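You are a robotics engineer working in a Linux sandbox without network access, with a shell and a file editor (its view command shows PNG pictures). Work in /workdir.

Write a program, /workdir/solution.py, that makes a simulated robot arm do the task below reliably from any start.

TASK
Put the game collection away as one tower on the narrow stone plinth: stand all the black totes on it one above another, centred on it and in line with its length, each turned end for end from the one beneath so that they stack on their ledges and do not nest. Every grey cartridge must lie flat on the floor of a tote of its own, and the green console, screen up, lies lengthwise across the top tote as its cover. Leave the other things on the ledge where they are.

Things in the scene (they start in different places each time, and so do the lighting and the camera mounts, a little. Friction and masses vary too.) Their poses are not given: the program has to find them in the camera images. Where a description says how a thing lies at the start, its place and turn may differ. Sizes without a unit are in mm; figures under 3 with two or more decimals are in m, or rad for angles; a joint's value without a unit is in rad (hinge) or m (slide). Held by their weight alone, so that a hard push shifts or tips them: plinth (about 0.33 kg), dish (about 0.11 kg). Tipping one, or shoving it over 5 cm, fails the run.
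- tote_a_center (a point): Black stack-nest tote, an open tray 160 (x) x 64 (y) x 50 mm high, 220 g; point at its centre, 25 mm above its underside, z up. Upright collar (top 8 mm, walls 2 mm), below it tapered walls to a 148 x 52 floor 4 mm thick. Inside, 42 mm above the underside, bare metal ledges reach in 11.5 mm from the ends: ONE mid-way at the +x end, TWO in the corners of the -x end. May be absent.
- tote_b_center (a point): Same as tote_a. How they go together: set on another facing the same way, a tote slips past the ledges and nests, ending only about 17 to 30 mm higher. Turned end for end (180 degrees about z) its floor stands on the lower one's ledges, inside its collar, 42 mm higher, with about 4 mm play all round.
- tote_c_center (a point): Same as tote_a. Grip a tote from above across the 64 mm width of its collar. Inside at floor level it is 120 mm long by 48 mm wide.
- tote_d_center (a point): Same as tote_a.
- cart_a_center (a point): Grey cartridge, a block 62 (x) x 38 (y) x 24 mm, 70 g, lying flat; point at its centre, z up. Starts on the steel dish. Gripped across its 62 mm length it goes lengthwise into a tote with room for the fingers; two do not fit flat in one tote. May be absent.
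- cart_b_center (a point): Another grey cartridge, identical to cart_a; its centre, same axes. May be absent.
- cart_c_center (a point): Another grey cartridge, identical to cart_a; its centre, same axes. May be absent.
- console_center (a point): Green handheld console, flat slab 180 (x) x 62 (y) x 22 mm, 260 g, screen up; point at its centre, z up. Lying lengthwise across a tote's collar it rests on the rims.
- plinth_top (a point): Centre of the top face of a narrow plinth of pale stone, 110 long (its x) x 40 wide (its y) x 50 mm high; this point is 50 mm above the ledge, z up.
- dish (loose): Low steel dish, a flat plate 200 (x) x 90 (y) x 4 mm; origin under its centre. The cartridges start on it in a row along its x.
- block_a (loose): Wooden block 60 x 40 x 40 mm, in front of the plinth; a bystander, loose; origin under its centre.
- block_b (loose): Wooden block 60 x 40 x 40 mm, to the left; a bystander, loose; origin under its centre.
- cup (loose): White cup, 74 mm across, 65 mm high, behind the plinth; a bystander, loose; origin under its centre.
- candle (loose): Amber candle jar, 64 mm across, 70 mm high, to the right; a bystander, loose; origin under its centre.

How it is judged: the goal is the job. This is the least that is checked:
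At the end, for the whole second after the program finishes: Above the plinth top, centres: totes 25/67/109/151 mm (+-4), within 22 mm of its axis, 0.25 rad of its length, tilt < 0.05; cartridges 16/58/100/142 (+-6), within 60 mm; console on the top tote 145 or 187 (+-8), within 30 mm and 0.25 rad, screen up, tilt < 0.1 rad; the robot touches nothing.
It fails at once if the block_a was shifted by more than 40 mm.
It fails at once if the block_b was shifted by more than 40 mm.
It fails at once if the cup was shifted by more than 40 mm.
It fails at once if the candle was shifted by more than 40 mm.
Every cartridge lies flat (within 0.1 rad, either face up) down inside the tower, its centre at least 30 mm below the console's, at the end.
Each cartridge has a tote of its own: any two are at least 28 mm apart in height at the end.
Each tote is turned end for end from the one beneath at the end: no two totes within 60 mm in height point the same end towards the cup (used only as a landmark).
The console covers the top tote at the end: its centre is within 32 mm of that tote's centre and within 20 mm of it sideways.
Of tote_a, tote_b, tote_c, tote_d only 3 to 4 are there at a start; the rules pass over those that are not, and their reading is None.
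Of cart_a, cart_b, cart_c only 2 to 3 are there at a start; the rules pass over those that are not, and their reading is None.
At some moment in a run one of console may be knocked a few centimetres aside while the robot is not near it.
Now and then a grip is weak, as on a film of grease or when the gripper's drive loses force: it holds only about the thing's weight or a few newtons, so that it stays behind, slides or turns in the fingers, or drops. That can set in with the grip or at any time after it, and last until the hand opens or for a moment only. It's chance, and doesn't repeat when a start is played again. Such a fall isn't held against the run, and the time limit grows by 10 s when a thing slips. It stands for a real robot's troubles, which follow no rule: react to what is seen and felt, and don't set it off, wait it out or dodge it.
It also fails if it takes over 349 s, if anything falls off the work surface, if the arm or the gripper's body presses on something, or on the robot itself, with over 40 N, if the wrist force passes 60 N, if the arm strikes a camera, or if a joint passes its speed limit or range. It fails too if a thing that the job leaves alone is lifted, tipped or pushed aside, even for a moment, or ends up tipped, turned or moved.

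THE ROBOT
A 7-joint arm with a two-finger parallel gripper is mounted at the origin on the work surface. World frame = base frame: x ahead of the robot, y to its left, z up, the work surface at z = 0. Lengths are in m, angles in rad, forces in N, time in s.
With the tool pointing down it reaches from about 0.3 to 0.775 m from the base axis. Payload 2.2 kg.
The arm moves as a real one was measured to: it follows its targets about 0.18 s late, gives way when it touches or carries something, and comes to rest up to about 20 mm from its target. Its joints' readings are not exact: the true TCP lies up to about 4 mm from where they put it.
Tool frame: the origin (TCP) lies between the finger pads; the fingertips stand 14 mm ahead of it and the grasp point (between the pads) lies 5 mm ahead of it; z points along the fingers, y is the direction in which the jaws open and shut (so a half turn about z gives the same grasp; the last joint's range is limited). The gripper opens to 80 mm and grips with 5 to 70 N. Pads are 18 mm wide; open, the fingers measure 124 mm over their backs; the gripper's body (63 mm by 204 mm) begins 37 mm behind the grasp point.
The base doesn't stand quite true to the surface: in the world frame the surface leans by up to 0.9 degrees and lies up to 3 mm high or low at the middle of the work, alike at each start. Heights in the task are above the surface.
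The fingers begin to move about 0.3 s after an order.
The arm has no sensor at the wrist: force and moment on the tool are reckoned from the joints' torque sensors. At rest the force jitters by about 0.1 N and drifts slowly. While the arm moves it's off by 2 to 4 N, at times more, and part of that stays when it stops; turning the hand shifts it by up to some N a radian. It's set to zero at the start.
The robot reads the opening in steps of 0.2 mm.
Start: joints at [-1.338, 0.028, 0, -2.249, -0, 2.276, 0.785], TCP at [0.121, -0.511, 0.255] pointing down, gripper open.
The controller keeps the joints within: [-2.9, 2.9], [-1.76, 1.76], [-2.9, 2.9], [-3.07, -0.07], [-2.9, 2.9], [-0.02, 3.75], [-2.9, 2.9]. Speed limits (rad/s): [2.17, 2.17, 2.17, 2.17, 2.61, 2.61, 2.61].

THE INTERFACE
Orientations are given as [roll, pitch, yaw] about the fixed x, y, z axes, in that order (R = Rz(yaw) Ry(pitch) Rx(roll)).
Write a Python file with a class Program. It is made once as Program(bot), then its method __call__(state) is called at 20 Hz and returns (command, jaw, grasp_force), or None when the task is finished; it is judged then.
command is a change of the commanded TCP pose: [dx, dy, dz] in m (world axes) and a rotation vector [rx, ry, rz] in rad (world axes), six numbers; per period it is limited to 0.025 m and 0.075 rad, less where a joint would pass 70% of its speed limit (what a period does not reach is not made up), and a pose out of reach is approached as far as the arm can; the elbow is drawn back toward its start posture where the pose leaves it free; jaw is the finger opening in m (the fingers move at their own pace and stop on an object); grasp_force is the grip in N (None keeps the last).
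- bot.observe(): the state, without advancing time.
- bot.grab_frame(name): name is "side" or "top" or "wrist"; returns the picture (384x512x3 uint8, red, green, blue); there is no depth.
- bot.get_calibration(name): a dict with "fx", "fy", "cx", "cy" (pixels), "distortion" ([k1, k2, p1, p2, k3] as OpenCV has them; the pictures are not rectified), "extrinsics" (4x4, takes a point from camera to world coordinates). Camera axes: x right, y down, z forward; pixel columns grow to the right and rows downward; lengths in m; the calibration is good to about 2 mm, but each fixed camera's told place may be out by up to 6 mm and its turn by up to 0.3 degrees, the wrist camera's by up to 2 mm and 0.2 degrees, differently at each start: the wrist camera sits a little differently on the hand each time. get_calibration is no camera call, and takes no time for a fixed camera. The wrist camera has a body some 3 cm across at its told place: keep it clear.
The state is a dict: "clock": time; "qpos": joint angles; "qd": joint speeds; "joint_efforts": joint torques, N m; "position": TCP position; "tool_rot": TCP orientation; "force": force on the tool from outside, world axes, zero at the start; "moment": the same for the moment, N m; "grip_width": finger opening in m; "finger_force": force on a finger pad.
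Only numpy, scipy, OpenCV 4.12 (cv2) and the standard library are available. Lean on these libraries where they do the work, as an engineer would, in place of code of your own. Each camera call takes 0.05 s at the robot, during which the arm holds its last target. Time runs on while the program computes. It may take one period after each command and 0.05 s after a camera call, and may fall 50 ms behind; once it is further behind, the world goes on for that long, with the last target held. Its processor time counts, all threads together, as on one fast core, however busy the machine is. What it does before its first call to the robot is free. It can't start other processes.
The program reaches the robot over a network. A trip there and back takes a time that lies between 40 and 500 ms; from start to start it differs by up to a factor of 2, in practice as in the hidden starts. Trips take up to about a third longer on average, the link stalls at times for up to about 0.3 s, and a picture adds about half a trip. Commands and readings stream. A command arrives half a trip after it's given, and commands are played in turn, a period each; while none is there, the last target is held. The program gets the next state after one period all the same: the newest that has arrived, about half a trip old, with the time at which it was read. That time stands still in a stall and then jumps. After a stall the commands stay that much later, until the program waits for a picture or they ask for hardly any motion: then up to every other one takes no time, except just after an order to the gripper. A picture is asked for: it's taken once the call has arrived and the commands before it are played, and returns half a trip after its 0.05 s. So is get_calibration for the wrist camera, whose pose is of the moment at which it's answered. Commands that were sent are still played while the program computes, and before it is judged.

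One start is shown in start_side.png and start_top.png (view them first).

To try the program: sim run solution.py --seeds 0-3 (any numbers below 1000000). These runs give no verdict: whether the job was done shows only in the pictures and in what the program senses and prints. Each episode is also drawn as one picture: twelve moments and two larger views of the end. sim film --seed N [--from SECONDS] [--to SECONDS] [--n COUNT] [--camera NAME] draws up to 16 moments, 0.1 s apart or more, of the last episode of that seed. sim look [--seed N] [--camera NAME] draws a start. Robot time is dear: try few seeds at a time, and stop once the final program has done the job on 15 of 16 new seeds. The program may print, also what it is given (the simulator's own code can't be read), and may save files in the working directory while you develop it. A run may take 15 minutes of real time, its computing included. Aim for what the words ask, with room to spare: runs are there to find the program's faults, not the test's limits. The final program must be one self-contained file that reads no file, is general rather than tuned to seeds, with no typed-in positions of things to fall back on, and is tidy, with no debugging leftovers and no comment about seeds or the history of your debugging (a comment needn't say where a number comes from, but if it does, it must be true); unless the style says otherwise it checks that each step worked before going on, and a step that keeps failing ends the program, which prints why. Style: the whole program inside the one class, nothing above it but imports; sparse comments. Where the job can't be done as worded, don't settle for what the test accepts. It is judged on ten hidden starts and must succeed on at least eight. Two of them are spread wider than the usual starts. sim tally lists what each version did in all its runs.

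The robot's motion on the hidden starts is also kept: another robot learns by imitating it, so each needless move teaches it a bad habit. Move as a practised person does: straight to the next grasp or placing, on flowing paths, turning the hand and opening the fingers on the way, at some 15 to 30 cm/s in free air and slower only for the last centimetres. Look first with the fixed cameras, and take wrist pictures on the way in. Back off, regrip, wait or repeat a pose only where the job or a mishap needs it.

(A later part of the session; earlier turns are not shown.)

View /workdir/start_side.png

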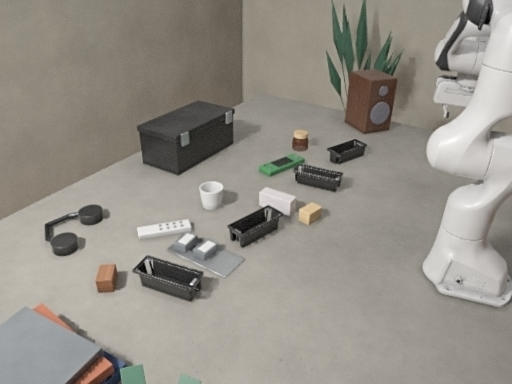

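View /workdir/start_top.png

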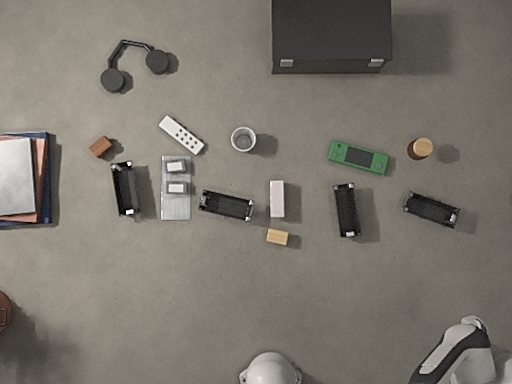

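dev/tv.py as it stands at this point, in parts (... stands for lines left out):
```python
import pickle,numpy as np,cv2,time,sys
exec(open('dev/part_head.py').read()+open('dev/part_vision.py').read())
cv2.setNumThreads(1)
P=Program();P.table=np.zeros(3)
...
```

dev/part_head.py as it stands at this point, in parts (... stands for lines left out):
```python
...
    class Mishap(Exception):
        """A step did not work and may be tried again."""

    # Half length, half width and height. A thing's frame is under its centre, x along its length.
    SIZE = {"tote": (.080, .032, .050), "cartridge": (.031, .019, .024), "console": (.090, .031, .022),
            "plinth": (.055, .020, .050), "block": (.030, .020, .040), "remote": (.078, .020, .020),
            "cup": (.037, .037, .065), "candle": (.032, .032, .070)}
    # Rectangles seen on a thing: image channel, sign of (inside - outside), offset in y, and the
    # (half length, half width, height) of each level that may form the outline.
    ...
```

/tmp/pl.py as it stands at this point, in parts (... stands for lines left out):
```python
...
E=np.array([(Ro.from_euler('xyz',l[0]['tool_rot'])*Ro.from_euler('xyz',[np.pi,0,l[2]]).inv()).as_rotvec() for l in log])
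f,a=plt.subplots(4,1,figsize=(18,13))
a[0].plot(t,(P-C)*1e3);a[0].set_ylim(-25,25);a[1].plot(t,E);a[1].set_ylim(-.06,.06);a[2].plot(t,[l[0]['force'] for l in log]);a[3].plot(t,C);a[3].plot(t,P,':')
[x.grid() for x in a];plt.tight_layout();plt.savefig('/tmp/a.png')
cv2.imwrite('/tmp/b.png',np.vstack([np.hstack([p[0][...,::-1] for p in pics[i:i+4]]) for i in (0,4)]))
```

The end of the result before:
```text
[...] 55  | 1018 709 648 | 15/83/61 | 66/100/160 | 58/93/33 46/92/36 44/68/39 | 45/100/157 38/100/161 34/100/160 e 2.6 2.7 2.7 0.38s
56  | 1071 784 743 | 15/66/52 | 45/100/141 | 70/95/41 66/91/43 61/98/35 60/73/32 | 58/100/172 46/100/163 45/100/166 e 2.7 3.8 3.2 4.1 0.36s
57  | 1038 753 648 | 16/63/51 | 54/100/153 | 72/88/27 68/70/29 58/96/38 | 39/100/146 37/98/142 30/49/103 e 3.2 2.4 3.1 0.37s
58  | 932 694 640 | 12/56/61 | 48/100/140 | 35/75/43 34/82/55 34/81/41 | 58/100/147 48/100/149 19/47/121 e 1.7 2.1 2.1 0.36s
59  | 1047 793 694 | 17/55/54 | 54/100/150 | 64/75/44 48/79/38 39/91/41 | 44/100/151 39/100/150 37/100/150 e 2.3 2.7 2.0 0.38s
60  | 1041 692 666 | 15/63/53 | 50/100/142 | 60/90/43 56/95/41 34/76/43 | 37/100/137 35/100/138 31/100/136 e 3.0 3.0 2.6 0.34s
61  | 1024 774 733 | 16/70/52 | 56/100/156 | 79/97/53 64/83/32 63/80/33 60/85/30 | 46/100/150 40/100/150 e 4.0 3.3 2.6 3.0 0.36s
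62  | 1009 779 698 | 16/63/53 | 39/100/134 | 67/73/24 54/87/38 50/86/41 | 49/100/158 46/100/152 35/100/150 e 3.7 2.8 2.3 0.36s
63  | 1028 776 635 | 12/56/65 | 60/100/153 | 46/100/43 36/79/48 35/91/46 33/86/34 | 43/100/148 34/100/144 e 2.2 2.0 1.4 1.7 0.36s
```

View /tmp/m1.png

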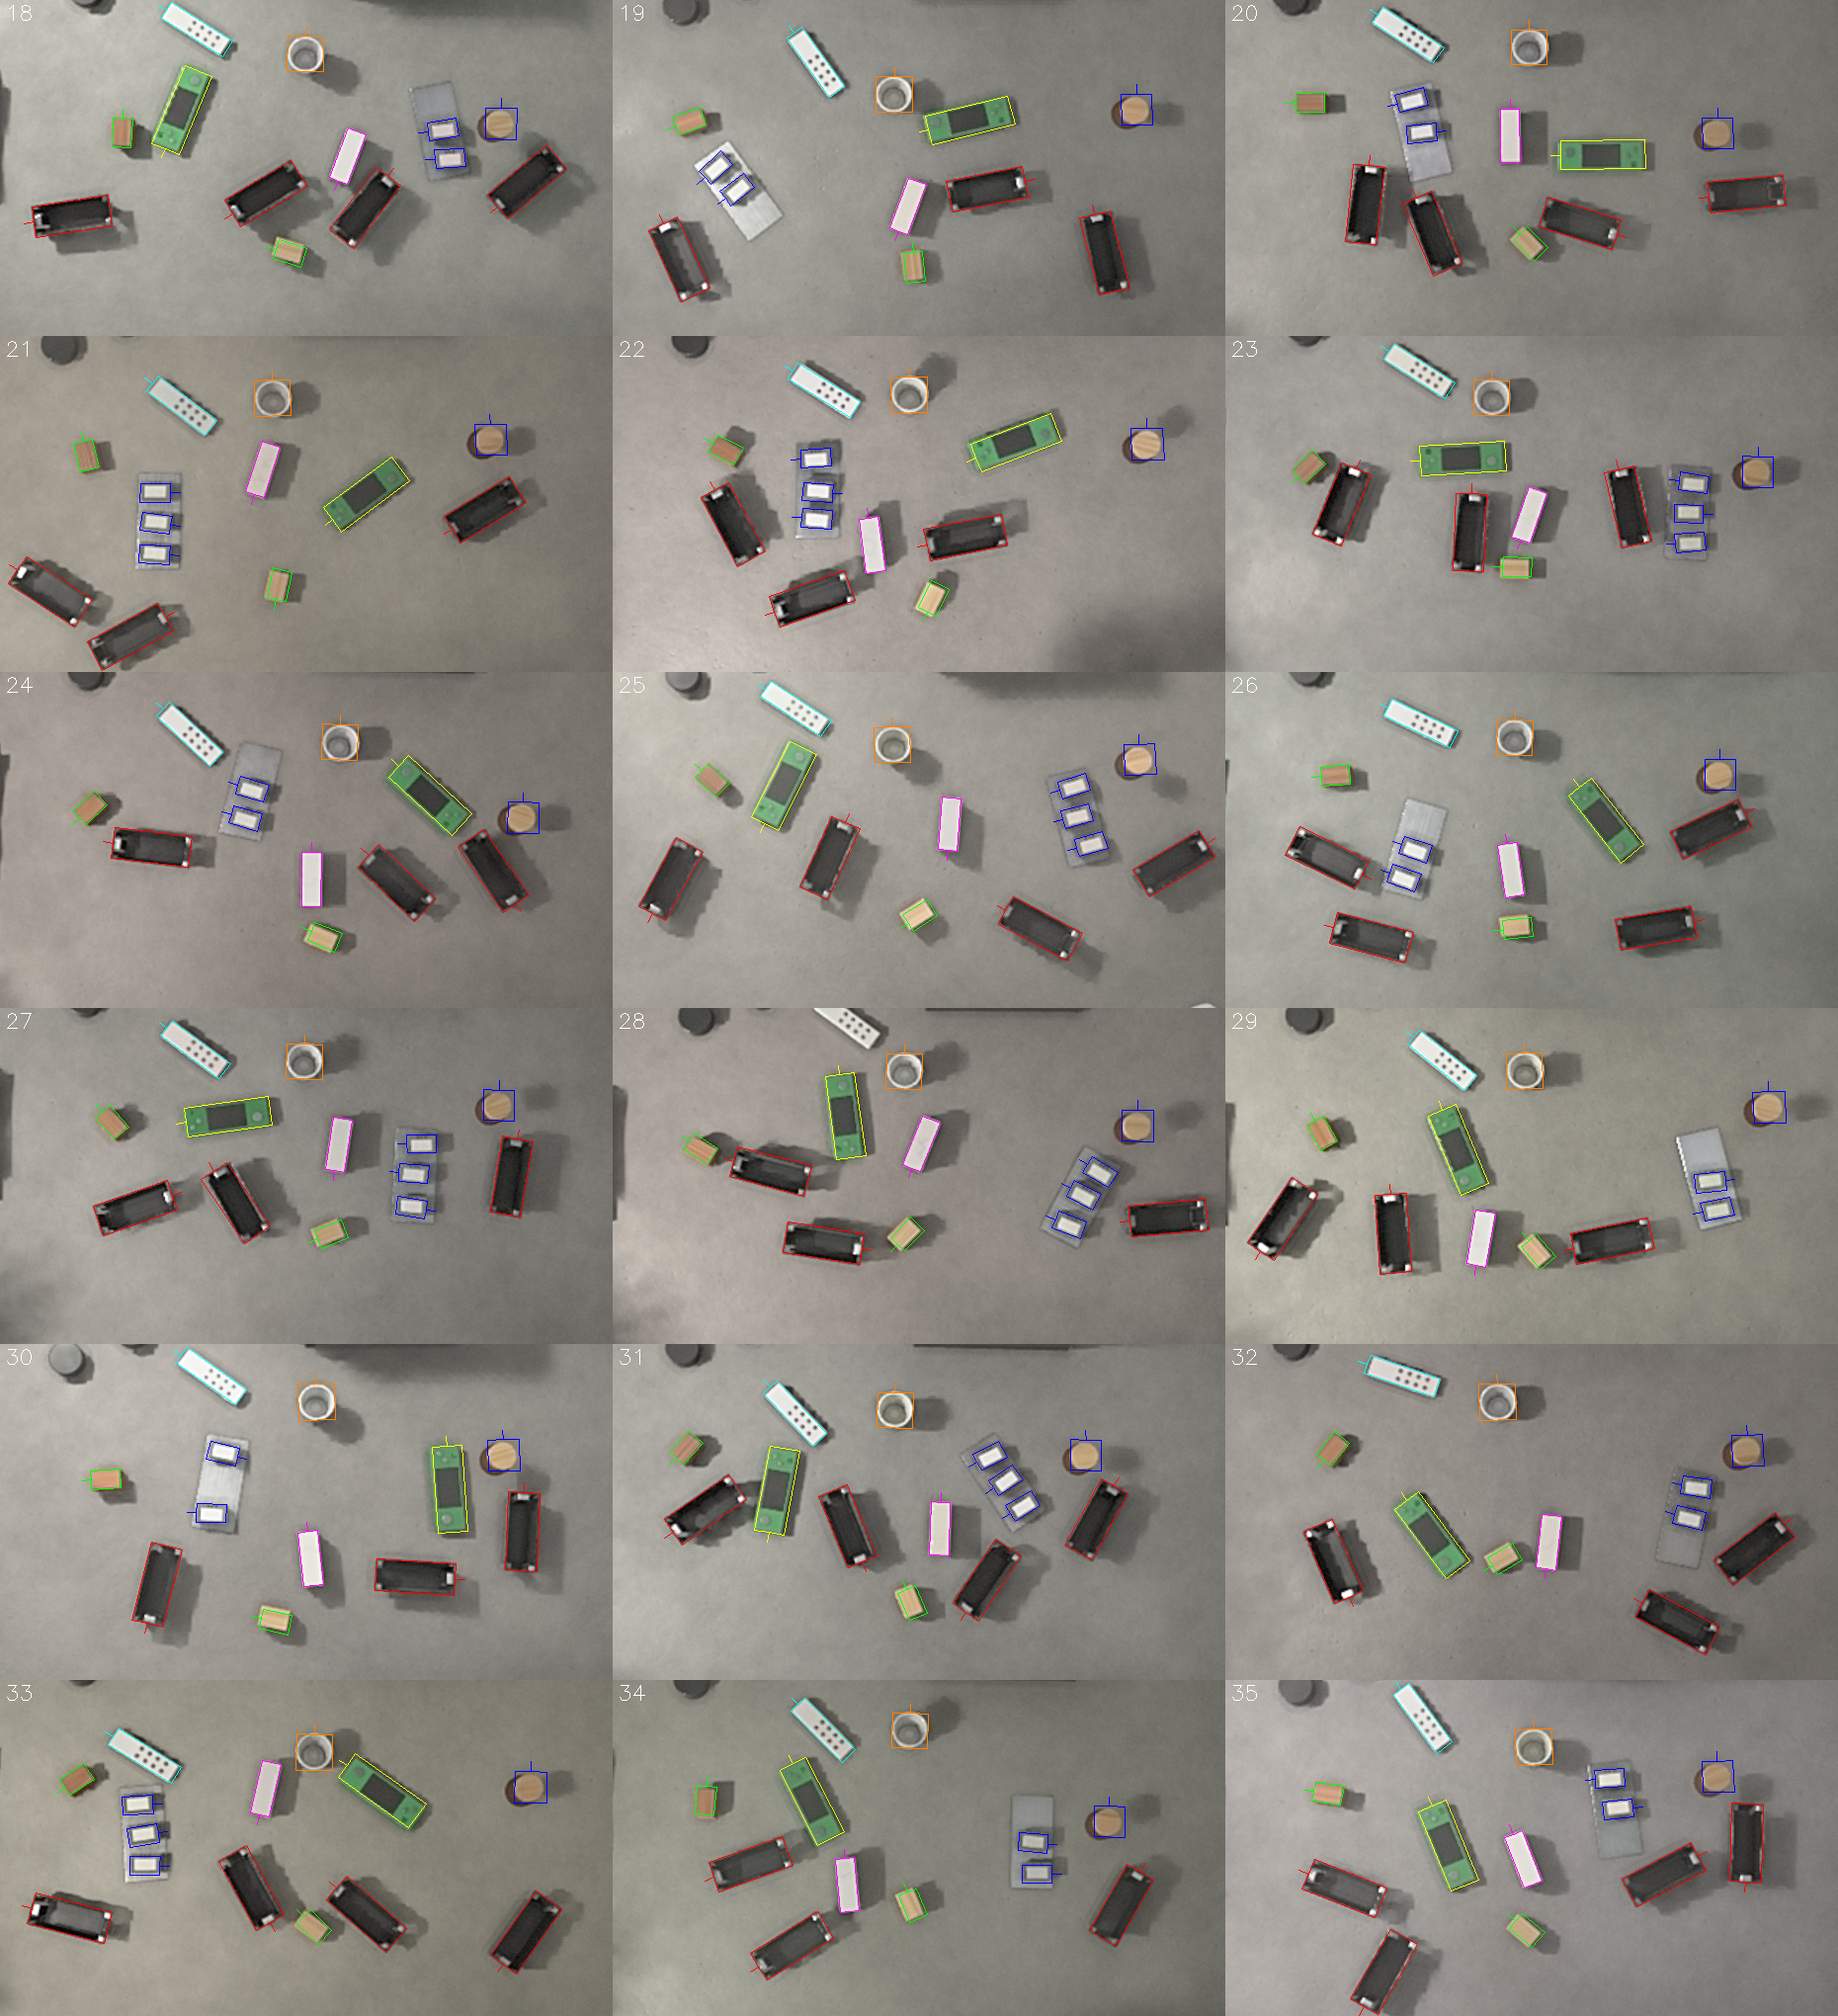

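```bash
cd /workdir; python3 - <<'E'
s=open('dev/part_vision.py').read()
s=s.replace('''            if self.gaps(inside, self.solids(taken + found))[0].min() > 0:
                if hasattr(self, "dbg"): self.dbg.append((kind, score, agreed, shade))
                if score > self.MIN_SCORE[kind] and agreed > .3 and (kind != "tote" or shade < .68):
                    found.append(self.thing(kind, T))
''','''            least_score, least_agreed = self.EVIDENCE[kind]
            if (score > least_score and agreed > least_agreed and (kind != "tote" or shade < .7)
                    and self.gaps(inside, self.solids(taken + found))[0].min(initial=1) > 0):
                found.append(self.thing(kind, T))
''').replace('''            if hasattr(self, "dbg"): self.dbg.append(('wood', stats[k, 4],))
''','').replace("height=.03)","height=.045)")
s=s.replace('''    @staticmethod
    def thing(kind, T):
        return SimpleNamespace(kind=kind, T=T)
''','')
s=s.replace('self.thing(','self.Thing(')
open('dev/part_vision.py','w').write(s)
s=open('dev/part_head.py').read()
s=s[:s.index('    MIN_SCORE')]
s=s.replace('''    # Half length''','''    class Thing:
        def __init__(self, kind, T):
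            self.kind, self.T = kind, T
            self.rough = True  # seen by the top camera only
            self.lost = False
            self.cartridge = None

    # Half length''').replace('"candle": (.032, .032, .070)}','"candle": (.032, .032, .070), "dish": (.055, .165, .004)}')
s+='''    # Least contrast, and least share of the outline, for a find in the top picture.
    EVIDENCE = {"tote": (.2, .45), "cartridge": (.15, .82), "console": (.06, .2), "plinth": (.2, .7), "remote": (.2, .5)}
    WEIGHT = {"tote": 2.2, "cartridge": .7, "console": 2.6}
    GRIP_HEIGHT = {"tote": .045, "cartridge": .020, "console": .016}
    STACK_PITCH, TOTE_FLOOR = .042, .004
    PERIOD, SPEED, TURN_RATE, GRIP_FORCE = .05, .28, 1.2, 50

    # The arm's links (a, d, alpha), and its servo as fitted to recorded motion.
    LINKS = [(0, .333, 0), (0, 0, -1), (0, .316, 1), (.0825, 0, 1), (-.0825, .384, -1), (0, 0, 1), (.088, 0, 1)]
    STIFFNESS = np.array([66.6, 51.0, 134.4, 25.4, 53.3, 46.8, 11.5]), np.repeat([400, 11.5], 3)
    DAMPING = np.array([8.6, 11.1, 8.5, 6.4, 4.7, 4.2, 1.4]), np.repeat([24.8, 1.2], 3)
    FRICTION = np.array([.78, 1.32, 1.59, 1.15, 1.25, 1.03, .49])
    BIAS = np.array([.17, 1.68, -.15, -1.22, -.11, .45, .04])
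    JOINT_STEP = .66 * PERIOD * np.array([2.17] * 4 + [2.61] * 3)

    def __init__(self, bot):
        self.bot = bot
        self.table_rows = list(np.diag([1 / .003, 1 / .015, 1 / .015, 0])[:3])
        self.table = np.zeros(3)
        self.top_error, self.top_samples = np.zeros(2), 0
        self.things, self.tower = [], []
        self.held = self.in_hand = None
        self.jaw, self.load, self.contact = .08, 0., False
        self.script = self.run()

    def __call__(self, state):
        self.state = state
        return next(self.script, None)
'''
open('dev/part_head.py','w').write(s)
E
cat > dev/part_ctrl.py <<'E'

    # ---------------------------------------------------------------- servo

    def kinematics(self, q):
        T, axes, origins = np.eye(4), [], []
        for (a, d, sa), angle in zip(self.LINKS, q):
            c, s, ca = np.cos(angle), np.sin(angle), 1 - abs(sa)
            T = T @ np.array([[c, -s, 0, a], [s * ca, c * ca, -sa, -d * sa], [s * sa, c * sa, ca, d * ca], [0, 0, 0, 1]])
            axes.append(T[:3, 2])
            origins.append(T[:3, 3])
        T = T @ self.pose(z=.2056, yaw=-np.pi / 4)
        return T, np.vstack([np.cross(axes, T[:3, 3] - np.array(origins)).T, np.transpose(axes)])

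    def hand(self):
        return self.pose(*self.state["position"], *self.state["tool_rot"][::-1])

    def coordinates(self, T):
        """A hand pose as x, y, z, yaw, pitch, roll, with the yaw unwrapped as the last joint has to reach it."""
        roll, pitch, yaw = Rotation.from_matrix(T[:3, :3]).as_euler("xyz")
        middle = np.arctan2(T[1, 3], T[0, 3]) + np.pi / 4
        return np.array([*T[:3, 3], middle + (yaw - middle + np.pi) % (2 * np.pi) - np.pi, pitch, roll % (2 * np.pi)])

    def start_servo(self, lag):
        self.q_model = self.q_ordered = np.array(self.state["qpos"], float)
        self.ordered = self.kinematics(self.q_model)[0]
        self.goal, self.velocity = self.coordinates(self.ordered), np.zeros(6)
        self.friction_side, self.trim = np.zeros(7), np.zeros(6)
        self.now, self.lag = self.state["clock"], lag
        self.history = [(self.now - 1, self.ordered, np.zeros(6))]

    def update_trim(self):
        """Compare the newest reading with where the model was when the commands behind it were given."""
        hand, clock = self.hand(), self.state["clock"]
        times = np.array([h[0] for h in self.history])
        then = max(np.searchsorted(times, clock - self.lag, "right") - 1, 0)
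        _, expected, speed = self.history[then]
        miss = self.difference(expected, hand)
        pace = np.linalg.norm(speed[:3])
        if pace > .1:
            behind = miss[:3] @ speed[:3] / pace ** 2 + clock - self.lag - times[then]
            self.lag = np.clip(self.lag + .15 * np.clip(behind, -.15, .15), .05, 1.2)
        if not self.contact:
            nearby = np.abs([h[2] for h in self.history[max(then - 2, 0):then + 3]]).max(0)
            gain = .25 / (1 + (nearby / np.repeat([.015, .06], 3)) ** 2 + (pace / .12) ** 2)
            limit = np.repeat([.02, .08], 3)
            self.trim = np.clip(self.trim + gain * (miss - self.trim), -limit, limit)

    def tick(self, goal=None):
        """One period's command: the goal pose, plus the lead that overcomes the joints' friction, damping and load."""
        goal = self.goal if goal is None else goal
        self.velocity, self.goal = goal - self.goal, goal
        self.now = max(self.now + self.PERIOD, self.state["clock"])
        self.update_trim()
        T, J = self.kinematics(self.q_model)
        wanted = self.nudged(self.pose(*goal), self.trim)
        move = self.difference(wanted, T)
        K, D = (np.diag(joint) + J.T * tool @ J for joint, tool in (self.STIFFNESS, self.DAMPING))

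        # The robot steers the elbow itself, so find the elbow motion that goes with its target.
        elbow = np.linalg.svd(J)[2][-1]
        elbow /= elbow[2]
        self.q_ordered = self.q_ordered - .018 * self.q_ordered[2] * elbow
        steps = np.linalg.pinv(J) @ move + np.linspace(-.15, .15, 241)[:, None] ** 3 * 8 * elbow
        sides = np.clip(self.friction_side + steps / .0006, -1, 1)
        torques = steps @ D / self.PERIOD + .9 * self.FRICTION * sides - self.BIAS + self.load * J[2]
        targets = self.q_model + steps + np.linalg.solve(K, torques.T).T
        k = np.argmin(abs((targets - self.q_ordered) @ elbow))
        self.q_model, self.friction_side = self.q_model + steps[k], sides[k]
        self.history = self.history[-40:] + [(self.now, wanted, move / self.PERIOD)]

        command = self.difference(self.kinematics(targets[k])[0], self.ordered)
        T, J = self.kinematics(self.q_ordered)
        inverse = np.linalg.pinv(J)
        command /= max(1, np.linalg.norm(command[:3]) / .024, np.linalg.norm(command[3:]) / .073,
                       (abs(inverse @ command) / self.JOINT_STEP).max())
        self.ordered = self.nudged(self.ordered, command)
        self.q_ordered = self.q_ordered + inverse @ self.difference(self.ordered, T)
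        return command, self.jaw, self.GRIP_FORCE

    def wait(self, seconds):
        for _ in range(round(seconds / self.PERIOD)):
            yield self.tick()

    def catch_up(self, extra=0.):
        """Hold until the readings show the outcome of the commands given so far."""
        until = self.now + self.lag + extra
        while self.state["clock"] < until:
            yield self.tick()

    # ---------------------------------------------------------------- paths

    @staticmethod
    def rectangle(length, width, z, spacing=.016):
        xs, ys = (np.linspace(-a, a, int(2 * a / spacing) + 2) for a in (length, width))
        return np.array([(x, y, z) for x in xs for y in ys if abs(x) == length or abs(y) == width])

    @staticmethod
    def finger_points(opening):
        return np.array([(x, side * (opening / 2 + y), z) for side in (-1, 1) for x in (-.01, .01)
                         for y, z in ((0, .014), (.012, .014), (.015, -.004), (.022, -.018), (.022, -.032), (0, -.032))])

    def hand_points(self, hands, opening, carried=None):
        """Points on the underside of fingers, gripper body, camera, wrist and load, for each of some hand poses."""
        local = np.vstack([self.finger_points(opening), self.BODY] + ([] if carried is None else [carried]))
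        hands = np.asarray(hands)
        points = local @ hands[:, :3, :3].transpose(0, 2, 1) + hands[:, None, :3, 3]
        flange = hands[:, :3, 3] - .2056 * hands[:, :3, 2]
        outward = flange * [1, 1, 0] / np.hypot(*flange[:, :2].T)[:, None]
        sideways = np.cross([0, 0, 1], outward)
        wrist = [flange - back * outward + side * sideways + [0, 0, up]
                 for back, up in ((.05, -.06), (.1, -.06), (.15, -.04), (.19, 0)) for side in (-.1, -.05, 0, .05, .1)]
        return np.concatenate([points, np.stack(wrist, 1)], 1)

    def carried_points(self):
        return None if self.held is None else self.apply(self.in_hand, self.rectangle(*self.SIZE[self.held.kind][:2], 0))

    def obstacles(self, *left_out):
        return [t for t in self.things if t is not self.held and t not in left_out]

    def profile(self, seconds, ramp=11):
        """Progress per period of a move that would take `seconds` at full speed, with smooth ends."""
        speed = np.convolve(np.ones(max(1, round(seconds / self.PERIOD))), np.hanning(ramp + 2)[1:-1])
        return np.cumsum(speed) / speed.sum()

    def plan_path(self, target, creep):
        """Rise, cross and descend, overlapped as far as the things beneath allow; the last `creep` metres go slowly."""
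        a, b = self.goal, self.coordinates(target)
        across = (b - a) * [1, 1, 0, 1, 1, 1]
        swing = np.arctan2(b[1], b[0]) - np.arctan2(a[1], a[0])
        length = np.hypot(*across[:2])
        share = self.profile(max(length / self.SPEED, np.linalg.norm(across[3:]) / self.TURN_RATE,
                                 abs(across[3] - swing) / 1.5), 11 if length > .02 else 7)
        level = a + share[:, None] * across
        radius = np.hypot(*level[:, :2].T)
        level[:, :2] *= (1 + max(0, min(.34, radius[0], radius[-1]) - radius.min()) * 4 * share * (1 - share) / radius)[:, None]

        points = self.hand_points([self.pose(*c) for c in level], max(self.jaw, self.state["grip_width"]), self.carried_points())
        sideways, above = self.gaps(points, self.solids(self.obstacles()))
        ends = sideways[[0, -1]]
        margin = np.where(ends > 0, np.minimum(.7 * ends, .02), .02).min(0)
        floor = self.on_table(*b[:2])[2, 3] + .03 - points[..., 2].min(1)
        need = a[2] + np.maximum(np.where(sideways < margin, .018 - above, -1).max((1, 2)), floor)
        extent = length + .1 * np.linalg.norm(across[3:])
        need[(share * extent < .002) | ((1 - share) * extent < .002)] = -1

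        peak = max(a[2], b[2] + creep, need.max() + .003)
        drop = peak - b[2] - creep
        rise, fall = (self.profile(d / .22, 11 if d > .003 else 1) for d in (peak - a[2], drop))
        slow = self.profile(creep / .035, 5 if creep else 1)
        at = lambda curve, start, t: np.interp(t - start, np.arange(-1, len(curve)), np.r_[0, curve])
        t = np.arange(len(share))
        set_off = next(k for k in range(len(rise) + 1) if (a[2] + (peak - a[2]) * at(rise, -k, t) >= need).all())
        end = set_off + len(share)
        height = lambda k, t: (a[2] + (peak - a[2]) * at(rise, 0, t) - drop * at(fall, k, t)
                               - creep * at(slow, k + max(len(fall) - 7, 0), t))
        sink = next(k for k in range(max(0, end - len(fall)), end + 1) if (height(k, t + set_off) >= need).all())
        t = np.arange(max(len(rise), end, sink + len(fall), sink + max(len(fall) - 7, 0) + len(slow)))
        path = np.vstack([a, level])[np.clip(t - set_off + 1, 0, len(level))]
        path[:, 2] = height(sink, t)
        return path

    def travel(self, target, creep=0., touch=0., jaw=None):
        """Move the hand to a pose. Contact is expected over the last `touch` metres; `jaw` is set once clear of the start."""
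        path = self.plan_path(target, creep)
        start, force = self.goal, np.array(self.state["force"])
        for goal in path:
            rising = goal[2] - start[2] > .02 or np.hypot(*(goal - start)[:2]) > .02
            if rising:
                self.contact, self.jaw = False, self.jaw if jaw is None else jaw
            if touch and np.linalg.norm((goal - path[-1])[:3]) < touch:
                self.contact = True
            yield self.tick(goal)
            self.check_grip()
            if self.state["force"][2] - force[2] > 18:
                raise self.Mishap("the hand ran into something")

    def check_grip(self):
        if self.held and self.state["grip_width"] < self.held_width - .008:
            raise self.Mishap(f"the {self.held.kind} slipped out of the fingers")

    def brake(self):
        velocity = self.velocity
        for share in np.linspace(1, 0, 8)[1:]:
            yield self.tick(self.goal + share * velocity * [1, 1, velocity[2] > 0, 1, 1, 1])
E
cat > dev/part_task.py <<'E'

    # ---------------------------------------------------------------- looking

    def top_view(self):
        calibration = self.bot.get_calibration("top")
        camera = np.array(calibration["extrinsics"], float)
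        camera[:2, 3] += self.top_error
        view = self.make_view(self.bot.grab_frame("top"), calibration, camera)
        view.ground = cv2.medianBlur(view.grey.astype(np.uint8), 71).astype(np.float32) + 1
        return view

    def wrist_view(self):
        yield from self.wait(.15)
        image = self.bot.grab_frame("wrist")
        self.state = self.bot.observe()
        self.check_grip()
        hand = self.hand()
        view = self.make_view(image, self.wrist_calibration, hand @ self.mount)
        view.hand = hand
        for finger in np.split(self.finger_points(self.state["grip_width"]), 2):
            self.mask(view, self.apply(hand, finger))
        return view

    def mask(self, view, points):
        hull = cv2.convexHull(self.project(view, points).clip(-3000, 3000).astype(np.int32))
        cv2.fillConvexPoly(view.usable, hull, 0)
        cv2.polylines(view.usable, [hull], True, 0, 14)

    def locate(self, view, kind, guess, reach, turn=.15, heights=(0.,)):
        """A thing's pose from a wrist picture, or None if it is not near the guess."""
        turns = np.linspace(-turn, turn, 2 * round(turn / .1) + 1)
        offset = self.pose(y=self.OUTLINES[kind][0][2])
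        best, most = None, .6
        for height in heights:
            around = self.nudged(guess, [0, 0, height, 0, 0, 0])
            starts = [T @ np.linalg.inv(offset) for _, T in self.search(view, kind, around @ offset, reach, turns, count=2)]
            for start in starts + [around]:
                for lean in (.01, .2):
                    T, agreed = self.fit(view, kind, start, (.01, .01, .006, lean, lean, .1))
                    if agreed > most + .05 * (best is not None):
                        best, most = T, agreed
                    if most > .8:
                        return self.oriented(view, kind, best)
        return None if best is None else self.oriented(view, kind, best)

    def remeasure(self, view, thing):
        """Update a thing's pose from a wrist picture, and with it the table and the top camera's error."""
        if thing.lost:
            T = self.locate(view, thing.kind, thing.T, .11, np.pi / 2, (0., .025, .05))
        elif thing.kind == "console":
            T = self.locate(view, "console", thing.T, .07, .6)
        else:
            T = self.locate(view, thing.kind, thing.T, .024)
        if T is None:
            thing.lost = True
            raise self.Mishap(f"a {thing.kind} is not where it was expected")
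        if thing.rough and not thing.lost and thing.kind != "console":
            self.note_table(T, .004 * (thing.kind == "cartridge"))
            self.top_samples += 1
            shift = (T - thing.T)[:2, 3] / self.top_samples
            self.top_error += shift
            for other in self.things:
                if other.rough:
                    other.T = self.on_table(*(other.T[:2, 3] + shift), self.heading(other.T), .004 * (other.kind == "cartridge"))
        thing.T, thing.rough, thing.lost = T, False, False

    def measure_in_hand(self, view):
        """Where the held thing really is in the fingers; it may have slid down or swung about the pads."""
        pads = self.pose(z=.005)
        best, most = None, .5
        for swing, slide in itertools.product((0, -.15, .15, -.35, .35, -.6, .6), (0, .005, .01)):
            start = view.hand @ pads @ self.pose(z=slide, pitch=swing) @ np.linalg.inv(pads) @ self.in_hand
            T, agreed = self.fit(view, self.held.kind, start, (.003, .003, .004, .04, .04, .04), (12, 6, 3, 2))
            if agreed > most:
                best, most = T, agreed
            if most > .75:
                break
        if best is None:
            raise self.Mishap(f"the {self.held.kind} does not sit properly in the fingers")
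        self.in_hand = np.linalg.inv(view.hand) @ best
        length, width, top = self.SIZE[self.held.kind]
        self.mask(view, self.apply(best, list(itertools.product((-length, length), (-width, width), (0, top)))))

    def check_contents(self, view, tote):
        """Put a tote's cartridge back among the loose things unless it is seen lying flat on the tote's floor."""
        if tote.cartridge is None:
            return
        cartridge, floor = tote.cartridge, tote.T @ self.pose(z=self.TOTE_FLOOR)
        T = self.locate(view, "cartridge", floor, .036, .3, (0., .012))
        if T is not None and abs(T[2, 3] - floor[2, 3]) < .006 and self.tilt(T, floor) < .15:
            return
        cartridge.T, cartridge.lost, tote.cartridge = floor if T is None else T, T is None, None
        self.things.append(cartridge)
        raise self.Mishap("a cartridge does not lie flat in its tote")

    # ---------------------------------------------------------------- planning

    def of_kind(self, kind):
        return [t for t in self.things if t.kind == kind and t not in self.tower]

    def tower_at(self, totes):
        """The tower as it will stand when it has this many totes."""
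        return [self.Thing("tote", self.plinth.T @ self.pose(z=.05 + self.STACK_PITCH * (totes - 1)))] * (totes > 0)

    def room(self, hand, opening, things):
        """Least distance of the hand from some things, less a margin for the tall ones; negative if it can't get there."""
        yaw = self.coordinates(hand)[3] - np.arctan2(hand[1, 3], hand[0, 3])
        if abs(yaw - np.pi / 4) > 2.72:
            return -1.
        solids = self.solids(things)
        sideways, above = self.gaps(self.hand_points([hand], opening), solids)
        tall = solids[:, 6] - self.on_table(*hand[:2, 3])[2, 3]
        return (np.maximum(sideways, above) - np.interp(tall, [.057, .062, .08, .1], [0, .003, .003, .01])).min()

    def grip_pose(self, kind, turn, shift=0., lift=0.):
        """The hand in a thing's frame."""
        return self.pose(yaw=turn) @ self.pose(shift, 0, self.GRIP_HEIGHT[kind] + lift + .005, roll=np.pi)

    def choose_grip(self, thing, turns=None, level=0, near=None, T=None):
        """The plainest grip that leaves room for the hand beside a tower of `level` totes, or else the least cramped."""
        kind, T = thing.kind, thing.T if T is None else T
        turns = turns or ((-np.pi / 2, np.pi / 2) if kind == "cartridge" else (0., np.pi))
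        shifts = {"tote": (0, .012, -.012, .024, -.024), "cartridge": (0, .006, -.006),
                  "console": (0, .012, -.012, .025, -.025, .04, -.04, .055, -.055, .07, -.07)}[kind]
        lifts = (0, .003) if kind == "cartridge" else (0,)
        near = self.goal[3] if near is None else near
        around = [t for t in self.obstacles(thing) if kind != "cartridge" or not self.contains(t, T)] + self.tower_at(level)
        best = None
        for turn in turns:
            width = 2 * self.SIZE[kind][int(abs(np.sin(turn)) < .5)]
            turning = abs(self.coordinates(T @ self.grip_pose(kind, turn))[3] - near)
            for shift, lift, play in itertools.product(shifts, lifts, (.016, .009)):
                cost = .3 * turning + 15 * abs(shift) + 60 * lift + 15 * (.016 - play)
                if best is None or cost < best.cost:
                    G = self.grip_pose(kind, turn, shift, lift)
                    room = self.room(T @ G, width + play, around)
                    cost += 150 * max(0, .005 - room) + 5 * (room < -.002)
                    if best is None or cost < best.cost:
                        best = SimpleNamespace(cost=cost, room=room, G=G, turn=turn, shift=shift, width=width,
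                                               opening=width + play, blocked=room < -.002)
        return best

    def contains(self, tote, T):
        x, y, z = self.apply(np.linalg.inv(tote.T), T[:3, 3])
        return tote.kind == "tote" and abs(x) < .06 and abs(y) < .02 and z < .045

    def tower_heading(self):
        """The hand's yaw at the tower, the same for every tote so that the wrist camera's errors cancel."""
        bearing = np.arctan2(self.plinth.T[1, 3], self.plinth.T[0, 3]) + .5
        return bearing + (self.heading(self.plinth.T) - bearing + np.pi / 2) % np.pi - np.pi / 2

    def next_turn(self):
        """How the hand must be turned on the next tote to set it end for end on the tower."""
        return np.pi * (np.cos(self.heading(self.tower[-1].T) - self.tower_heading()) > 0)

    def loading_pose(self, tote, level=0, near=None):
        """(room, hand pose) for setting a cartridge into a tote."""
        around = [t for t in self.obstacles(tote) if t.kind != "cartridge"] + self.tower_at(level)
        options = []
        for turn, along in itertools.product((-np.pi / 2, np.pi / 2), (0, -.008, .008)):
            hand = tote.T @ self.pose(along, 0, self.TOTE_FLOOR) @ self.grip_pose("cartridge", turn)
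            room = self.room(hand, .07, around)
            turning = sum(abs(self.coordinates(hand)[3] - yaw) for yaw in near or ())
            options.append((.1 * turning + 30 * abs(along) + 300 * max(0, .003 - room), room, hand))
        return min(options, key=lambda o: o[0])[1:]

    def plan_order(self):
        """The loose totes in their quickest stacking order, each with its grip."""
        totes, cartridges, level = self.of_kind("tote"), self.of_kind("cartridge"), len(self.tower)
        grips = {}
        best = None
        for first, order in itertools.product([self.next_turn()] if self.tower else (0., np.pi), itertools.permutations(totes)):
            plan, cost, here, to_load = [], 0., self.pose(*self.goal), len(cartridges)
            for k, tote in enumerate(order):
                key = tote, (first + k * np.pi) % (2 * np.pi), level + k
                if key not in grips:
                    grips[key] = self.choose_grip(tote, key[1:2], key[2], self.tower_heading())
                if to_load and not tote.cartridge:
                    cost += self.distance(here, cartridges[0].T)
                    here, to_load = cartridges[0].T, to_load - 1
                cost += self.distance(here, tote.T) + min(grips[key].cost, 8) + 20 * (k == 0 and grips[key].room < -.5)
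                cost -= 10 * (k == 0 and self.height(tote.T) > .02)
                here = self.plinth.T
                plan.append((tote, grips[key]))
            if best is None or cost < best[0]:
                best = cost, plan
        return best[1]

    def free_spot(self, thing, grip_in_thing):
        """The nearest clear place on the table from which a thing can be taken whatever the tower's height."""
        level = len(self.tower) + len(self.of_kind("tote"))
        others = self.obstacles(thing)
        solids = self.solids(others + self.dish)
        footprint = self.rectangle(*self.SIZE[thing.kind][:2], 0)
        places = [(np.hypot(x - thing.T[0, 3], y - thing.T[1, 3]) + .08 * abs(turn), x, y, self.heading(thing.T) + turn)
                  for x in np.arange(.26, .66, .025) for y in np.arange(-.5, .51, .025) for turn in (0, -.8, .8, -1.6, 1.6)
                  if .36 < np.hypot(x, y) < .68]
        for _, x, y, yaw in sorted(places):
            if self.gaps(np.array([x, y, 0]), solids)[0].min() < self.SIZE[thing.kind][1] + .03:
                continue
            T = self.on_table(x, y, yaw)
            if self.gaps(self.apply(T, footprint), solids)[0].min() < .03 or self.room(T @ grip_in_thing, .08, others) < .005:
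                continue
            turns = {"tote": (0., np.pi), "console": (0.,), "cartridge": (np.pi / 2,)}[thing.kind]
            rooms = [self.room(T @ self.grip_pose(thing.kind, turn), .08, others + self.tower_at(level)) for turn in turns]
            if thing.kind == "tote":
                rooms.append(self.room(T @ self.grip_pose("cartridge", np.pi / 2), .08, others + self.tower_at(level)) + .01)
            if min(rooms) > (.035 if thing.kind == "console" else .012):
                return T
        raise self.Mishap(f"there is no free place for a {thing.kind}")

    def next_job(self):
        """The next step as (name, generator), or None when the tower is complete."""
        totes, cartridges, consoles = (self.of_kind(kind) for kind in ("tote", "cartridge", "console"))
        level = len(self.tower)
        for thing in self.things:
            if thing.lost:
                return f"finding a {thing.kind}", self.find_again(thing)
        if not consoles:
            return None
        console = consoles[0]
        if not totes and not cartridges:
            return "covering the tower", self.cover(console)
        plan = self.plan_order() if totes else []

        if cartridges:
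            empty = [t for t in self.tower[-1:] + [t for t, _ in plan] if not t.cartridge]
            if len(empty) < len(cartridges):
                raise self.Mishap("no empty tote is left for a cartridge")
            ready = [t for t in empty if t not in self.tower or len(empty) == len(cartridges)]
            fit_now = [t for t in ready if self.loading_pose(t)[0] > 0]
            fit_later = [t for t, _ in plan[1:] if not t.cartridge and self.loading_pose(t, level + 1)[0] > 0]
            urgent = [c for c in cartridges if self.choose_grip(c, level=level + 1).blocked]
            if urgent or len(fit_later) < len(cartridges) or plan[0][0] in fit_now:
                grips = {c: self.choose_grip(c) for c in cartridges}
                cartridge = min(cartridges, key=lambda c: (grips[c].blocked, self.height(c.T) < .012, c not in urgent,
                                                           self.distance(c.T, self.pose(*self.goal))))
                if grips[cartridge].blocked:
                    return "moving a cartridge clear", self.move_aside(cartridge, (0., np.pi))
                if not fit_now:
                    return "moving a tote clear", self.move_aside(next(t for t in empty if t not in self.tower))
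                return "loading a cartridge", self.load_cartridge(cartridge, fit_now[0], dict(plan).get(fit_now[0]))

        for tote, grip in plan:
            if grip.room < -.5 or grip.blocked and self.choose_grip(tote).room > grip.room + .003:
                return "moving a tote clear", self.move_aside(tote)
        if self.console_in_the_way(console, level + len(totes)):
            return "moving the console clear", self.move_aside(console)
        return "stacking a tote", self.stack(plan[0][0], plan[0][1].turn)

    def console_in_the_way(self, console, level):
        """True if the finished tower would leave no good grip on the console, while there is one now."""
        totes = self.of_kind("tote")
        things, self.things = self.things, [t for t in self.things if t not in totes and t.kind != "cartridge"]
        free, later = (self.choose_grip(console, level=n, near=self.tower_heading()) for n in (0, level))
        self.things = things
        cramped = later.room < min(free.room, .005) - .002 or abs(later.shift) > max(abs(free.shift), .03)
        return cramped and not self.choose_grip(console).blocked

    # ---------------------------------------------------------------- handling

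    def hover(self, hand, opening, height=.095):
        """A viewpoint above a hand pose, high enough to clear whatever stands there."""
        c = self.coordinates(hand)
        T = self.pose(c[0], c[1], c[2] + height, c[3], 0, np.pi)
        sideways, above = self.gaps(self.hand_points([T], opening, self.carried_points()), self.solids(self.obstacles()))
        T[2, 3] += np.where(sideways < .003, .02 - above, 0).max(initial=0)
        return T

    def pick(self, thing, turns=None):
        grip = self.choose_grip(thing, turns)
        for _ in range(3):
            viewpoint = self.hover(thing.T @ grip.G @ self.pose(x=max(0, -.012 - grip.shift)), grip.opening)
            yield from self.travel(viewpoint, jaw=grip.opening)
            view = yield from self.wrist_view()
            before = thing.T
            self.remeasure(view, thing)
            if thing.kind == "tote":
                self.check_contents(view, thing)
                if before[:3, 0] @ thing.T[:3, 0] < 0:
                    return False
            grip = self.choose_grip(thing, turns)
            if abs(self.coordinates(thing.T @ grip.G)[3] - self.goal[3]) < .8:
                break
        if grip.room < -.008 or self.tilt(thing.T, np.eye(4)) > .6:
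            raise self.Mishap(f"the hand cannot get at a {thing.kind}")
        if self.tilt(thing.T, self.on_table(0, 0)) < .06:
            thing.T = self.on_table(*thing.T[:2, 3], self.heading(thing.T), self.height(thing.T))
        self.jaw = grip.opening
        yield from self.travel(thing.T @ grip.G, creep=.012)
        self.jaw, self.contact = 0., True
        deadline = self.now + self.lag + 2
        while self.now < deadline and not (self.state["finger_force"] > 5 and abs(self.state["grip_width"] - grip.width) < .002):
            yield self.tick()
        if abs(self.state["grip_width"] - grip.width) > .004:
            self.jaw = grip.opening
            yield from self.catch_up(.6)
            raise self.Mishap(f"the fingers did not close squarely on a {thing.kind}")

        # The jaws centre the thing and square it up; along them it stays where it was.
        x, _, z = (np.linalg.inv(self.hand()) @ thing.T)[:3, 3]
        self.in_hand = np.linalg.inv(grip.G)
        self.in_hand[[0, 2], 3] = x, z
        self.held, self.held_width, self.opening = thing, grip.width, grip.opening
        self.load = self.WEIGHT[thing.kind] + self.WEIGHT["cartridge"] * bool(thing.cartridge)
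        return True

    def holding_at(self, T, height=0.):
        """The hand pose that puts the held thing at a pose, or that much above it."""
        return self.nudged(T, [0, 0, height, 0, 0, 0]) @ np.linalg.inv(self.in_hand)

    def set_down(self, T, creep=.018, opening=.08):
        """Lower the held thing onto its seat, make sure that it got there, and let go."""
        for _ in range(3):
            yield from self.travel(self.holding_at(T, -.0025), creep=creep, touch=.008)
            yield from self.catch_up(.05)
            self.check_grip()
            if (self.hand() @ self.in_hand)[2, 3] - T[2, 3] < .004:
                yield from self.release(opening)
                return
            yield from self.travel(self.holding_at(T, .025))
            self.measure_in_hand((yield from self.wrist_view()))
        raise self.Mishap(f"the {self.held.kind} would not go down onto its seat")

    def release(self, opening):
        thing, self.held = self.held, None
        thing.T = self.hand() @ self.in_hand
        self.jaw, self.load = opening, 0.
        deadline = self.now + self.lag + 1.5
        while self.state["grip_width"] < min(opening - .001, self.held_width + .002) and self.now < deadline:
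            yield self.tick()

    def load_cartridge(self, cartridge, tote, tote_grip):
        yield from self.pick(cartridge)
        near = [self.goal[3]] + ([self.coordinates(tote.T @ tote_grip.G)[3]] if tote_grip else [])
        yield from self.travel(self.hover(self.loading_pose(tote, near=near)[1], .062, .105))
        view = yield from self.wrist_view()
        self.measure_in_hand(view)
        self.remeasure(view, tote)
        hand = self.loading_pose(tote, near=[self.goal[3]])[1]
        turn = np.pi / 2 * np.sign(self.in_hand[1, 0])
        seat = self.on_table(*hand[:2, 3], self.heading(hand) - turn, self.height(tote.T) + self.TOTE_FLOOR)
        yield from self.set_down(seat, .025, .071)
        self.things.remove(cartridge)
        tote.cartridge = cartridge
        if tote in self.tower:
            yield from self.look_at_tower()

    def seat_on_tower(self, height):
        """The held thing's pose on the top tote or the plinth, turned the way the hand comes to the tower."""
        base = self.tower[-1].T if self.tower else self.plinth.T
        facing = self.tower_heading() + np.pi * (self.in_hand[0, 0] < 0)
        heading = self.heading(base) + np.pi * (np.cos(self.heading(base) - facing) < 0)
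        return self.on_table(*base[:2, 3], heading, self.height(base)) @ self.pose(z=height)

    def stack(self, tote, turn):
        if not (yield from self.pick(tote, (turn,))):
            return
        if self.tower:
            seat = self.seat_on_tower(self.STACK_PITCH)
            yield from self.travel(self.holding_at(seat, .03))
            self.measure_in_hand((yield from self.wrist_view()))
        else:
            # The tote hides what is beneath it, so the plinth is looked at from the side it is approached from.
            seat = self.seat_on_tower(.05)
            side = np.sign((tote.T - seat)[:3, 3] @ seat[:3, 1])
            yield from self.travel(self.holding_at(seat @ self.pose(y=.112 * side), .06))
            view = yield from self.wrist_view()
            self.measure_in_hand(view)
            T, agreed = self.fit(view, "plinth", self.plinth.T, (.005, .005, .003, .005, .005, .05), (12, 6, 3, 2))
            if agreed > .55:
                self.plinth.T, self.plinth.rough = T, False
            seat = self.seat_on_tower(.05)
        yield from self.set_down(seat)
        yield from self.travel(self.hover(self.holding_at(seat), .08))
        view = yield from self.wrist_view()
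        self.remeasure(view, tote)
        if not self.seated(tote.T, seat, .0045, .035, .008) or tote.T[:3, 0] @ seat[:3, 0] < .99:
            raise self.Mishap("a tote does not stand properly on the tower")
        self.tower.append(tote)
        self.check_contents(view, tote)

    def seated(self, T, seat, height, tilt, offset):
        return abs(T[2, 3] - seat[2, 3]) < height and self.tilt(T, seat) < tilt and self.distance(T, seat) < offset

    def look_at_tower(self):
        top = self.tower[-1]
        yield from self.travel(self.hover(self.pose(*top.T[:3, 3], self.tower_heading()) @ self.grip_pose("tote", 0.), .08), jaw=.08)
        view = yield from self.wrist_view()
        self.remeasure(view, top)
        self.check_contents(view, top)

    def cover(self, console):
        yield from self.pick(console)
        seat = self.seat_on_tower(.05)
        yield from self.travel(self.holding_at(seat, .025))
        self.measure_in_hand((yield from self.wrist_view()))
        yield from self.set_down(seat, .012)
        yield from self.travel(self.hover(self.holding_at(seat), .08))
        self.remeasure((yield from self.wrist_view()), console)
        if not self.seated(console.T, seat, .007, .06, .01) or abs(console.T[:3, 0] @ seat[:3, 0]) < .99:
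            raise self.Mishap("the console does not lie properly on the tower")
        self.tower.append(console)

    def move_aside(self, thing, turns=None):
        if (yield from self.pick(thing, turns)):
            yield from self.put_aside()

    def put_aside(self):
        spot = self.free_spot(self.held, np.linalg.inv(self.in_hand))
        yield from self.set_down(spot, .012, self.opening)

    # ---------------------------------------------------------------- recovery

    def find_again(self, thing):
        raise self.Mishap("lost")
        yield

    def recover(self):
        yield from self.brake()

    def run(self):
        self.wrist_calibration = self.bot.get_calibration("wrist")
        self.state = self.bot.observe()
        self.mount = np.linalg.inv(self.hand()) @ self.wrist_calibration["extrinsics"]
        before = self.state["clock"]
        view = self.top_view()
        lag = (self.bot.observe()["clock"] - before) / 1.5 + .1
        self.things = self.find_things(view)
        if not (self.of_kind("plinth") and self.of_kind("console") and self.of_kind("tote")):
            print("Giving up: the plinth, the console or the totes could not be found.")
            return
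        self.plinth = self.of_kind("plinth")[0]
        self.dish = [self.Thing("dish", c.T) for c in self.of_kind("cartridge")]
        self.state = self.bot.observe()
        self.start_servo(lag)
        failures = 0
        while failures < 1:
            name = "planning"
            try:
                job = self.next_job()
                if job is None:
                    print("The tower is complete.")
                    return
                name, steps = job
                yield from steps
            except self.Mishap as mishap:
                print(f"While {name}: {mishap}.")
                failures += 1
                yield from self.recover()
E
python3 - <<'E'
s=open('/workdir/dev/part_head.py').read()
s=s.replace('''        self.script = self.run()
''','''        ring = [(.062 * np.cos(a), .062 * np.sin(a), -.095) for a in np.arange(12) * np.pi / 6]
        camera = self.rectangle(.02, .02, -.058, .04) + [.073, -.009, 0]
        self.BODY = np.vstack([self.rectangle(.0315, .102, -.032), camera, ring])
        self.script = self.run()
''')
open('/workdir/dev/part_head.py','w').write(s)
E
cat > dev/wrap.py <<'E'


Base = Program
import pickle, time, os, traceback
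class Program(Base):
    def __init__(s, bot):
        s.L=[]; s.V=[]; s.EV=[]; super().__init__(bot)
    def say(s,*a):
        t=' '.join(str(x) for x in a); s.EV.append('%.1f '%s.state['clock']+t)
    def fmt(s,T):
        if T is None: return 'None'
        e=Rotation.from_matrix(T[:3,:3]).as_euler('xyz'); return '[%.1f %.1f %.1f | %.3f %.3f %.3f]'%(*T[:3,3]*1e3,*e)
    def __call__(s,st):
        try: r=super().__call__(st)
        except Exception: print(traceback.format_exc()[-1200:]); r=None
        if r is None:
            pickle.dump((s.L,s.V,s.EV),open('data/run_%s.pkl'%s.tag,'wb'))
        else: s.L.append((st,s.now,s.goal.copy(),s.trim.copy(),s.lag,r[0],r[1],s.load,s.contact))
        return r
    def make_view(s,image,cal,cam):
        v=super().make_view(image,cal,cam); s.V.append(dict(im=image,cal=cal,cam=cam,t=s.state['clock'],fits=[],state=s.state)); v.rec=s.V[-1]
        if len(s.V)==1: s.tag='%d'%(abs(cam[0,3]*1e6+cam[1,3]*1e7)//100)
        return v
    def fit(s,view,kind,start,spread,windows=(7,4,3,2)):
        T,a=super().fit(view,kind,start,spread,windows); view.rec['fits'].append((kind,start,T,a,spread)); view.rec['usable']=view.usable.copy(); return T,a
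    def locate(s,view,kind,guess,*a,**k):
        n=len(view.rec['fits']);t=time.process_time();T=super().locate(view,kind,guess,*a,**k)
        s.say(' locate',kind,'pic',len(s.V)-1,s.fmt(T),'d',None if T is None else np.round(s.difference(T,guess)[:3]*1e3,1),['%.2f'%f[3] for f in view.rec['fits'][n:]],'%.2fs'%(time.process_time()-t),'' if T is None or kind not in('tote','cartridge') else 'ev %.2f'%s.end_evidence(view,kind,T)); return T
    def measure_in_hand(s,view):
        a=s.in_hand
        try: super().measure_in_hand(view)
        finally: s.say(' inhand pic',len(s.V)-1,s.fmt(s.in_hand),'d',np.round(s.difference(s.in_hand,a)*1e3,1),['%.2f'%f[3] for f in view.rec['fits']])
    def next_job(s):
        t=time.process_time();j=super().next_job(); s.say('JOB',j and j[0],'%.2fs'%(time.process_time()-t),'lag %.2f'%s.lag,'table',np.round(s.table,4)); return j
    def release(s,o):
        s.say(' release err',np.round(s.difference(s.hand(),s.pose(*s.goal))*1e3,1),'F',np.round(s.state['force'],1)); yield from super().release(o)
    def pick(s,*a):
        r=yield from super().pick(*a)
        if r: s.say(' picked err',np.round(s.difference(s.hand(),s.pose(*s.goal))*1e3,1),'w %.1f'%(s.state['grip_width']*1e3),'f %.0f'%s.state['finger_force'],'open',s.opening,s.fmt(s.in_hand))
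        return r
    def recover(s,*a):
        s.say('MISHAP w %.1f f %.0f'%(s.state['grip_width']*1e3,s.state['finger_force']),s.fmt(s.hand())); yield from super().recover(*a)
E
cat > dev/go.sh <<'E'
#!/bin/bash
cd /workdir; cat dev/part_head.py dev/part_vision.py dev/part_ctrl.py dev/part_task.py > solution.py; cat solution.py dev/wrap.py $EXTRA > trial.py
for s in "$@"; do echo $s; done | xargs -P4 -I{} sh -c 'sed "s/data\/run_%s.pkl.%s.tag/data\/run_{}.pkl'"'"'/" trial.py > /workdir/dev/trial_{}.py; sim run dev/trial_{}.py --seeds {} > /tmp/out_{}.txt 2>&1'
for s in "$@"; do cat /tmp/out_$s.txt | grep -v '^1 run'; done; rm -f dev/trial_*.py
E
cat > dev/show.py <<'E'
import pickle,sys,numpy as np,cv2
from plot import plot
exec(open('solution.py').read());P=Program(None)
L,V,EV=pickle.load(open(f'data/run_{sys.argv[1]}.pkl','rb'))
print('\n'.join(EV))
t=np.array([l[0]['clock'] for l in L]);tn=np.array([l[1]+l[4] for l in L]);G=np.array([l[2] for l in L])
H=np.array([P.coordinates(P.pose(*l[0]['position'],*l[0]['tool_rot'][::-1])) for l in L])
Gi=np.array([np.interp(t,np.maximum.accumulate(tn),G[:,j]) for j in range(6)]).T
lo,hi=(float(sys.argv[2]),float(sys.argv[3])) if len(sys.argv)>3 else (0,1e9);m=(t>=lo)&(t<=hi)
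f=lambda a:np.array(a)[m]
plot(t[m],[('pos',f(np.c_[H[:,:3],H[:,3]*.1]),None),('err',f((H-Gi)[:,:3]*1e3),(-10,10)),('rot',f((H-Gi)[:,3:]),(-.05,.05)),('trim',f([l[3][:3]*1e3 for l in L]),(-10,10)),('F',f([l[0]['force'] for l in L]),(-15,15)),('w',f([(l[0]['grip_width']*1e3,l[0]['finger_force'],l[6]*1e3) for l in L]),(0,100))],'/tmp/a.png',H=220)
ims=[]
for i,v in enumerate(V):
    w=P.make_view(v['im'],v['cal'],v['cam']);im=v['im'][...,::-1].copy()
    if 'usable' in v: im[v['usable']==0,2]|=64
    best={}
    for k,s,T,a,sp in v['fits']:
        key=(k,len(best)) if v['cal']['fx']>500 else k
        if key not in best or a>best[key][2]: best[key]=(k,T,a)
    for k,T,a in best.values():
        for run in P.project(w,P.apply(T,P.edge_points(w,k,T)[0])):
            for p in run[::2]:
                if abs(p).max()<2000: cv2.circle(im,tuple(np.round(p*4).astype(int)),4,(0,255,0) if a>.6 else (0,0,255),-1,cv2.LINE_AA,2)
    cv2.putText(im,'%d t=%.1f '%(i,v['t'])+' '.join('%.2f'%b[2] for b in list(best.values())[:3]),(5,20),0,.6,(0,255,255),2);ims.append(im)
ims=[x for x,v in zip(ims,V) if lo<=v['t']<=hi]
while len(ims)%4: ims.append(ims[0]*0)
cv2.imwrite('/tmp/b.png',np.vstack([np.hstack(ims[i:i+4]) for i in range(0,len(ims),4)]))
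E
chmod +x dev/go.sh; dev/go.sh 1; python3 dev/show.py 1
```

```text
seed 1: ran (18.75 s, 0.42 s of it while the program computed)
  peaks (forces smoothed over 0.04 s; joint_speed as a share of its limit): {'wrist_N': 3.32, 'joint_speed': 0.63}
  printed:
    While stacking a tote: a cartridge does not lie flat in its tote.
seed 1 drawn, picture: /workdir/pics/film_69_1.png
0.9 JOB loading a cartridge 0.02s lag 0.35 table [0. 0. 0.]
4.9  locate cartridge pic 1 [571.0 158.8 7.5 | 0.002 0.000 1.973] d [ 10.4 -13.9   3.5] ['1.00'] 0.01s ev 0.11
6.8  picked err [ 2.6  0.2 -2.8  1.4 -2.  -2. ] w 61.7 f 50 open 0.078 [-2.5 -0.0 22.2 | 3.142 0.000 -1.571]
9.4  inhand pic 2 [-0.2 -1.8 27.0 | -3.115 -0.017 -1.575] d [  2.3  -1.8   4.8 -17.2 -26.6  -3.7] ['0.50', '1.00']
9.4  locate tote pic 2 [458.6 457.6 1.4 | 0.000 0.007 -2.738] d [ 5.9  3.2 -3.4] ['0.97'] 0.00s ev 1.91
13.6  release err [-0.7  1.2 -0.5  0.3  3.3  3.5] F [-6.4  8.7  3.5]
14.3 JOB stacking a tote 0.02s lag 0.40 table [ 0.0022  0.0074 -0.0005]
16.9  locate tote pic 3 [452.5 460.0 3.0 | 0.003 0.007 -2.737] d [-6.1  2.5  1.6] ['0.89'] 0.00s ev 1.70
16.9  locate cartridge pic 3 [464.4 464.0 30.7 | 0.003 0.002 -2.744] d [11.9  4.  23.8] ['0.50', '0.50', '0.39', '0.42', '0.70', '0.70', '0.96'] 0.02s ev 0.08
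16.9 MISHAP w 79.9 f 0 [460.8 458.5 144.4 | 3.139 -0.006 0.393]
```

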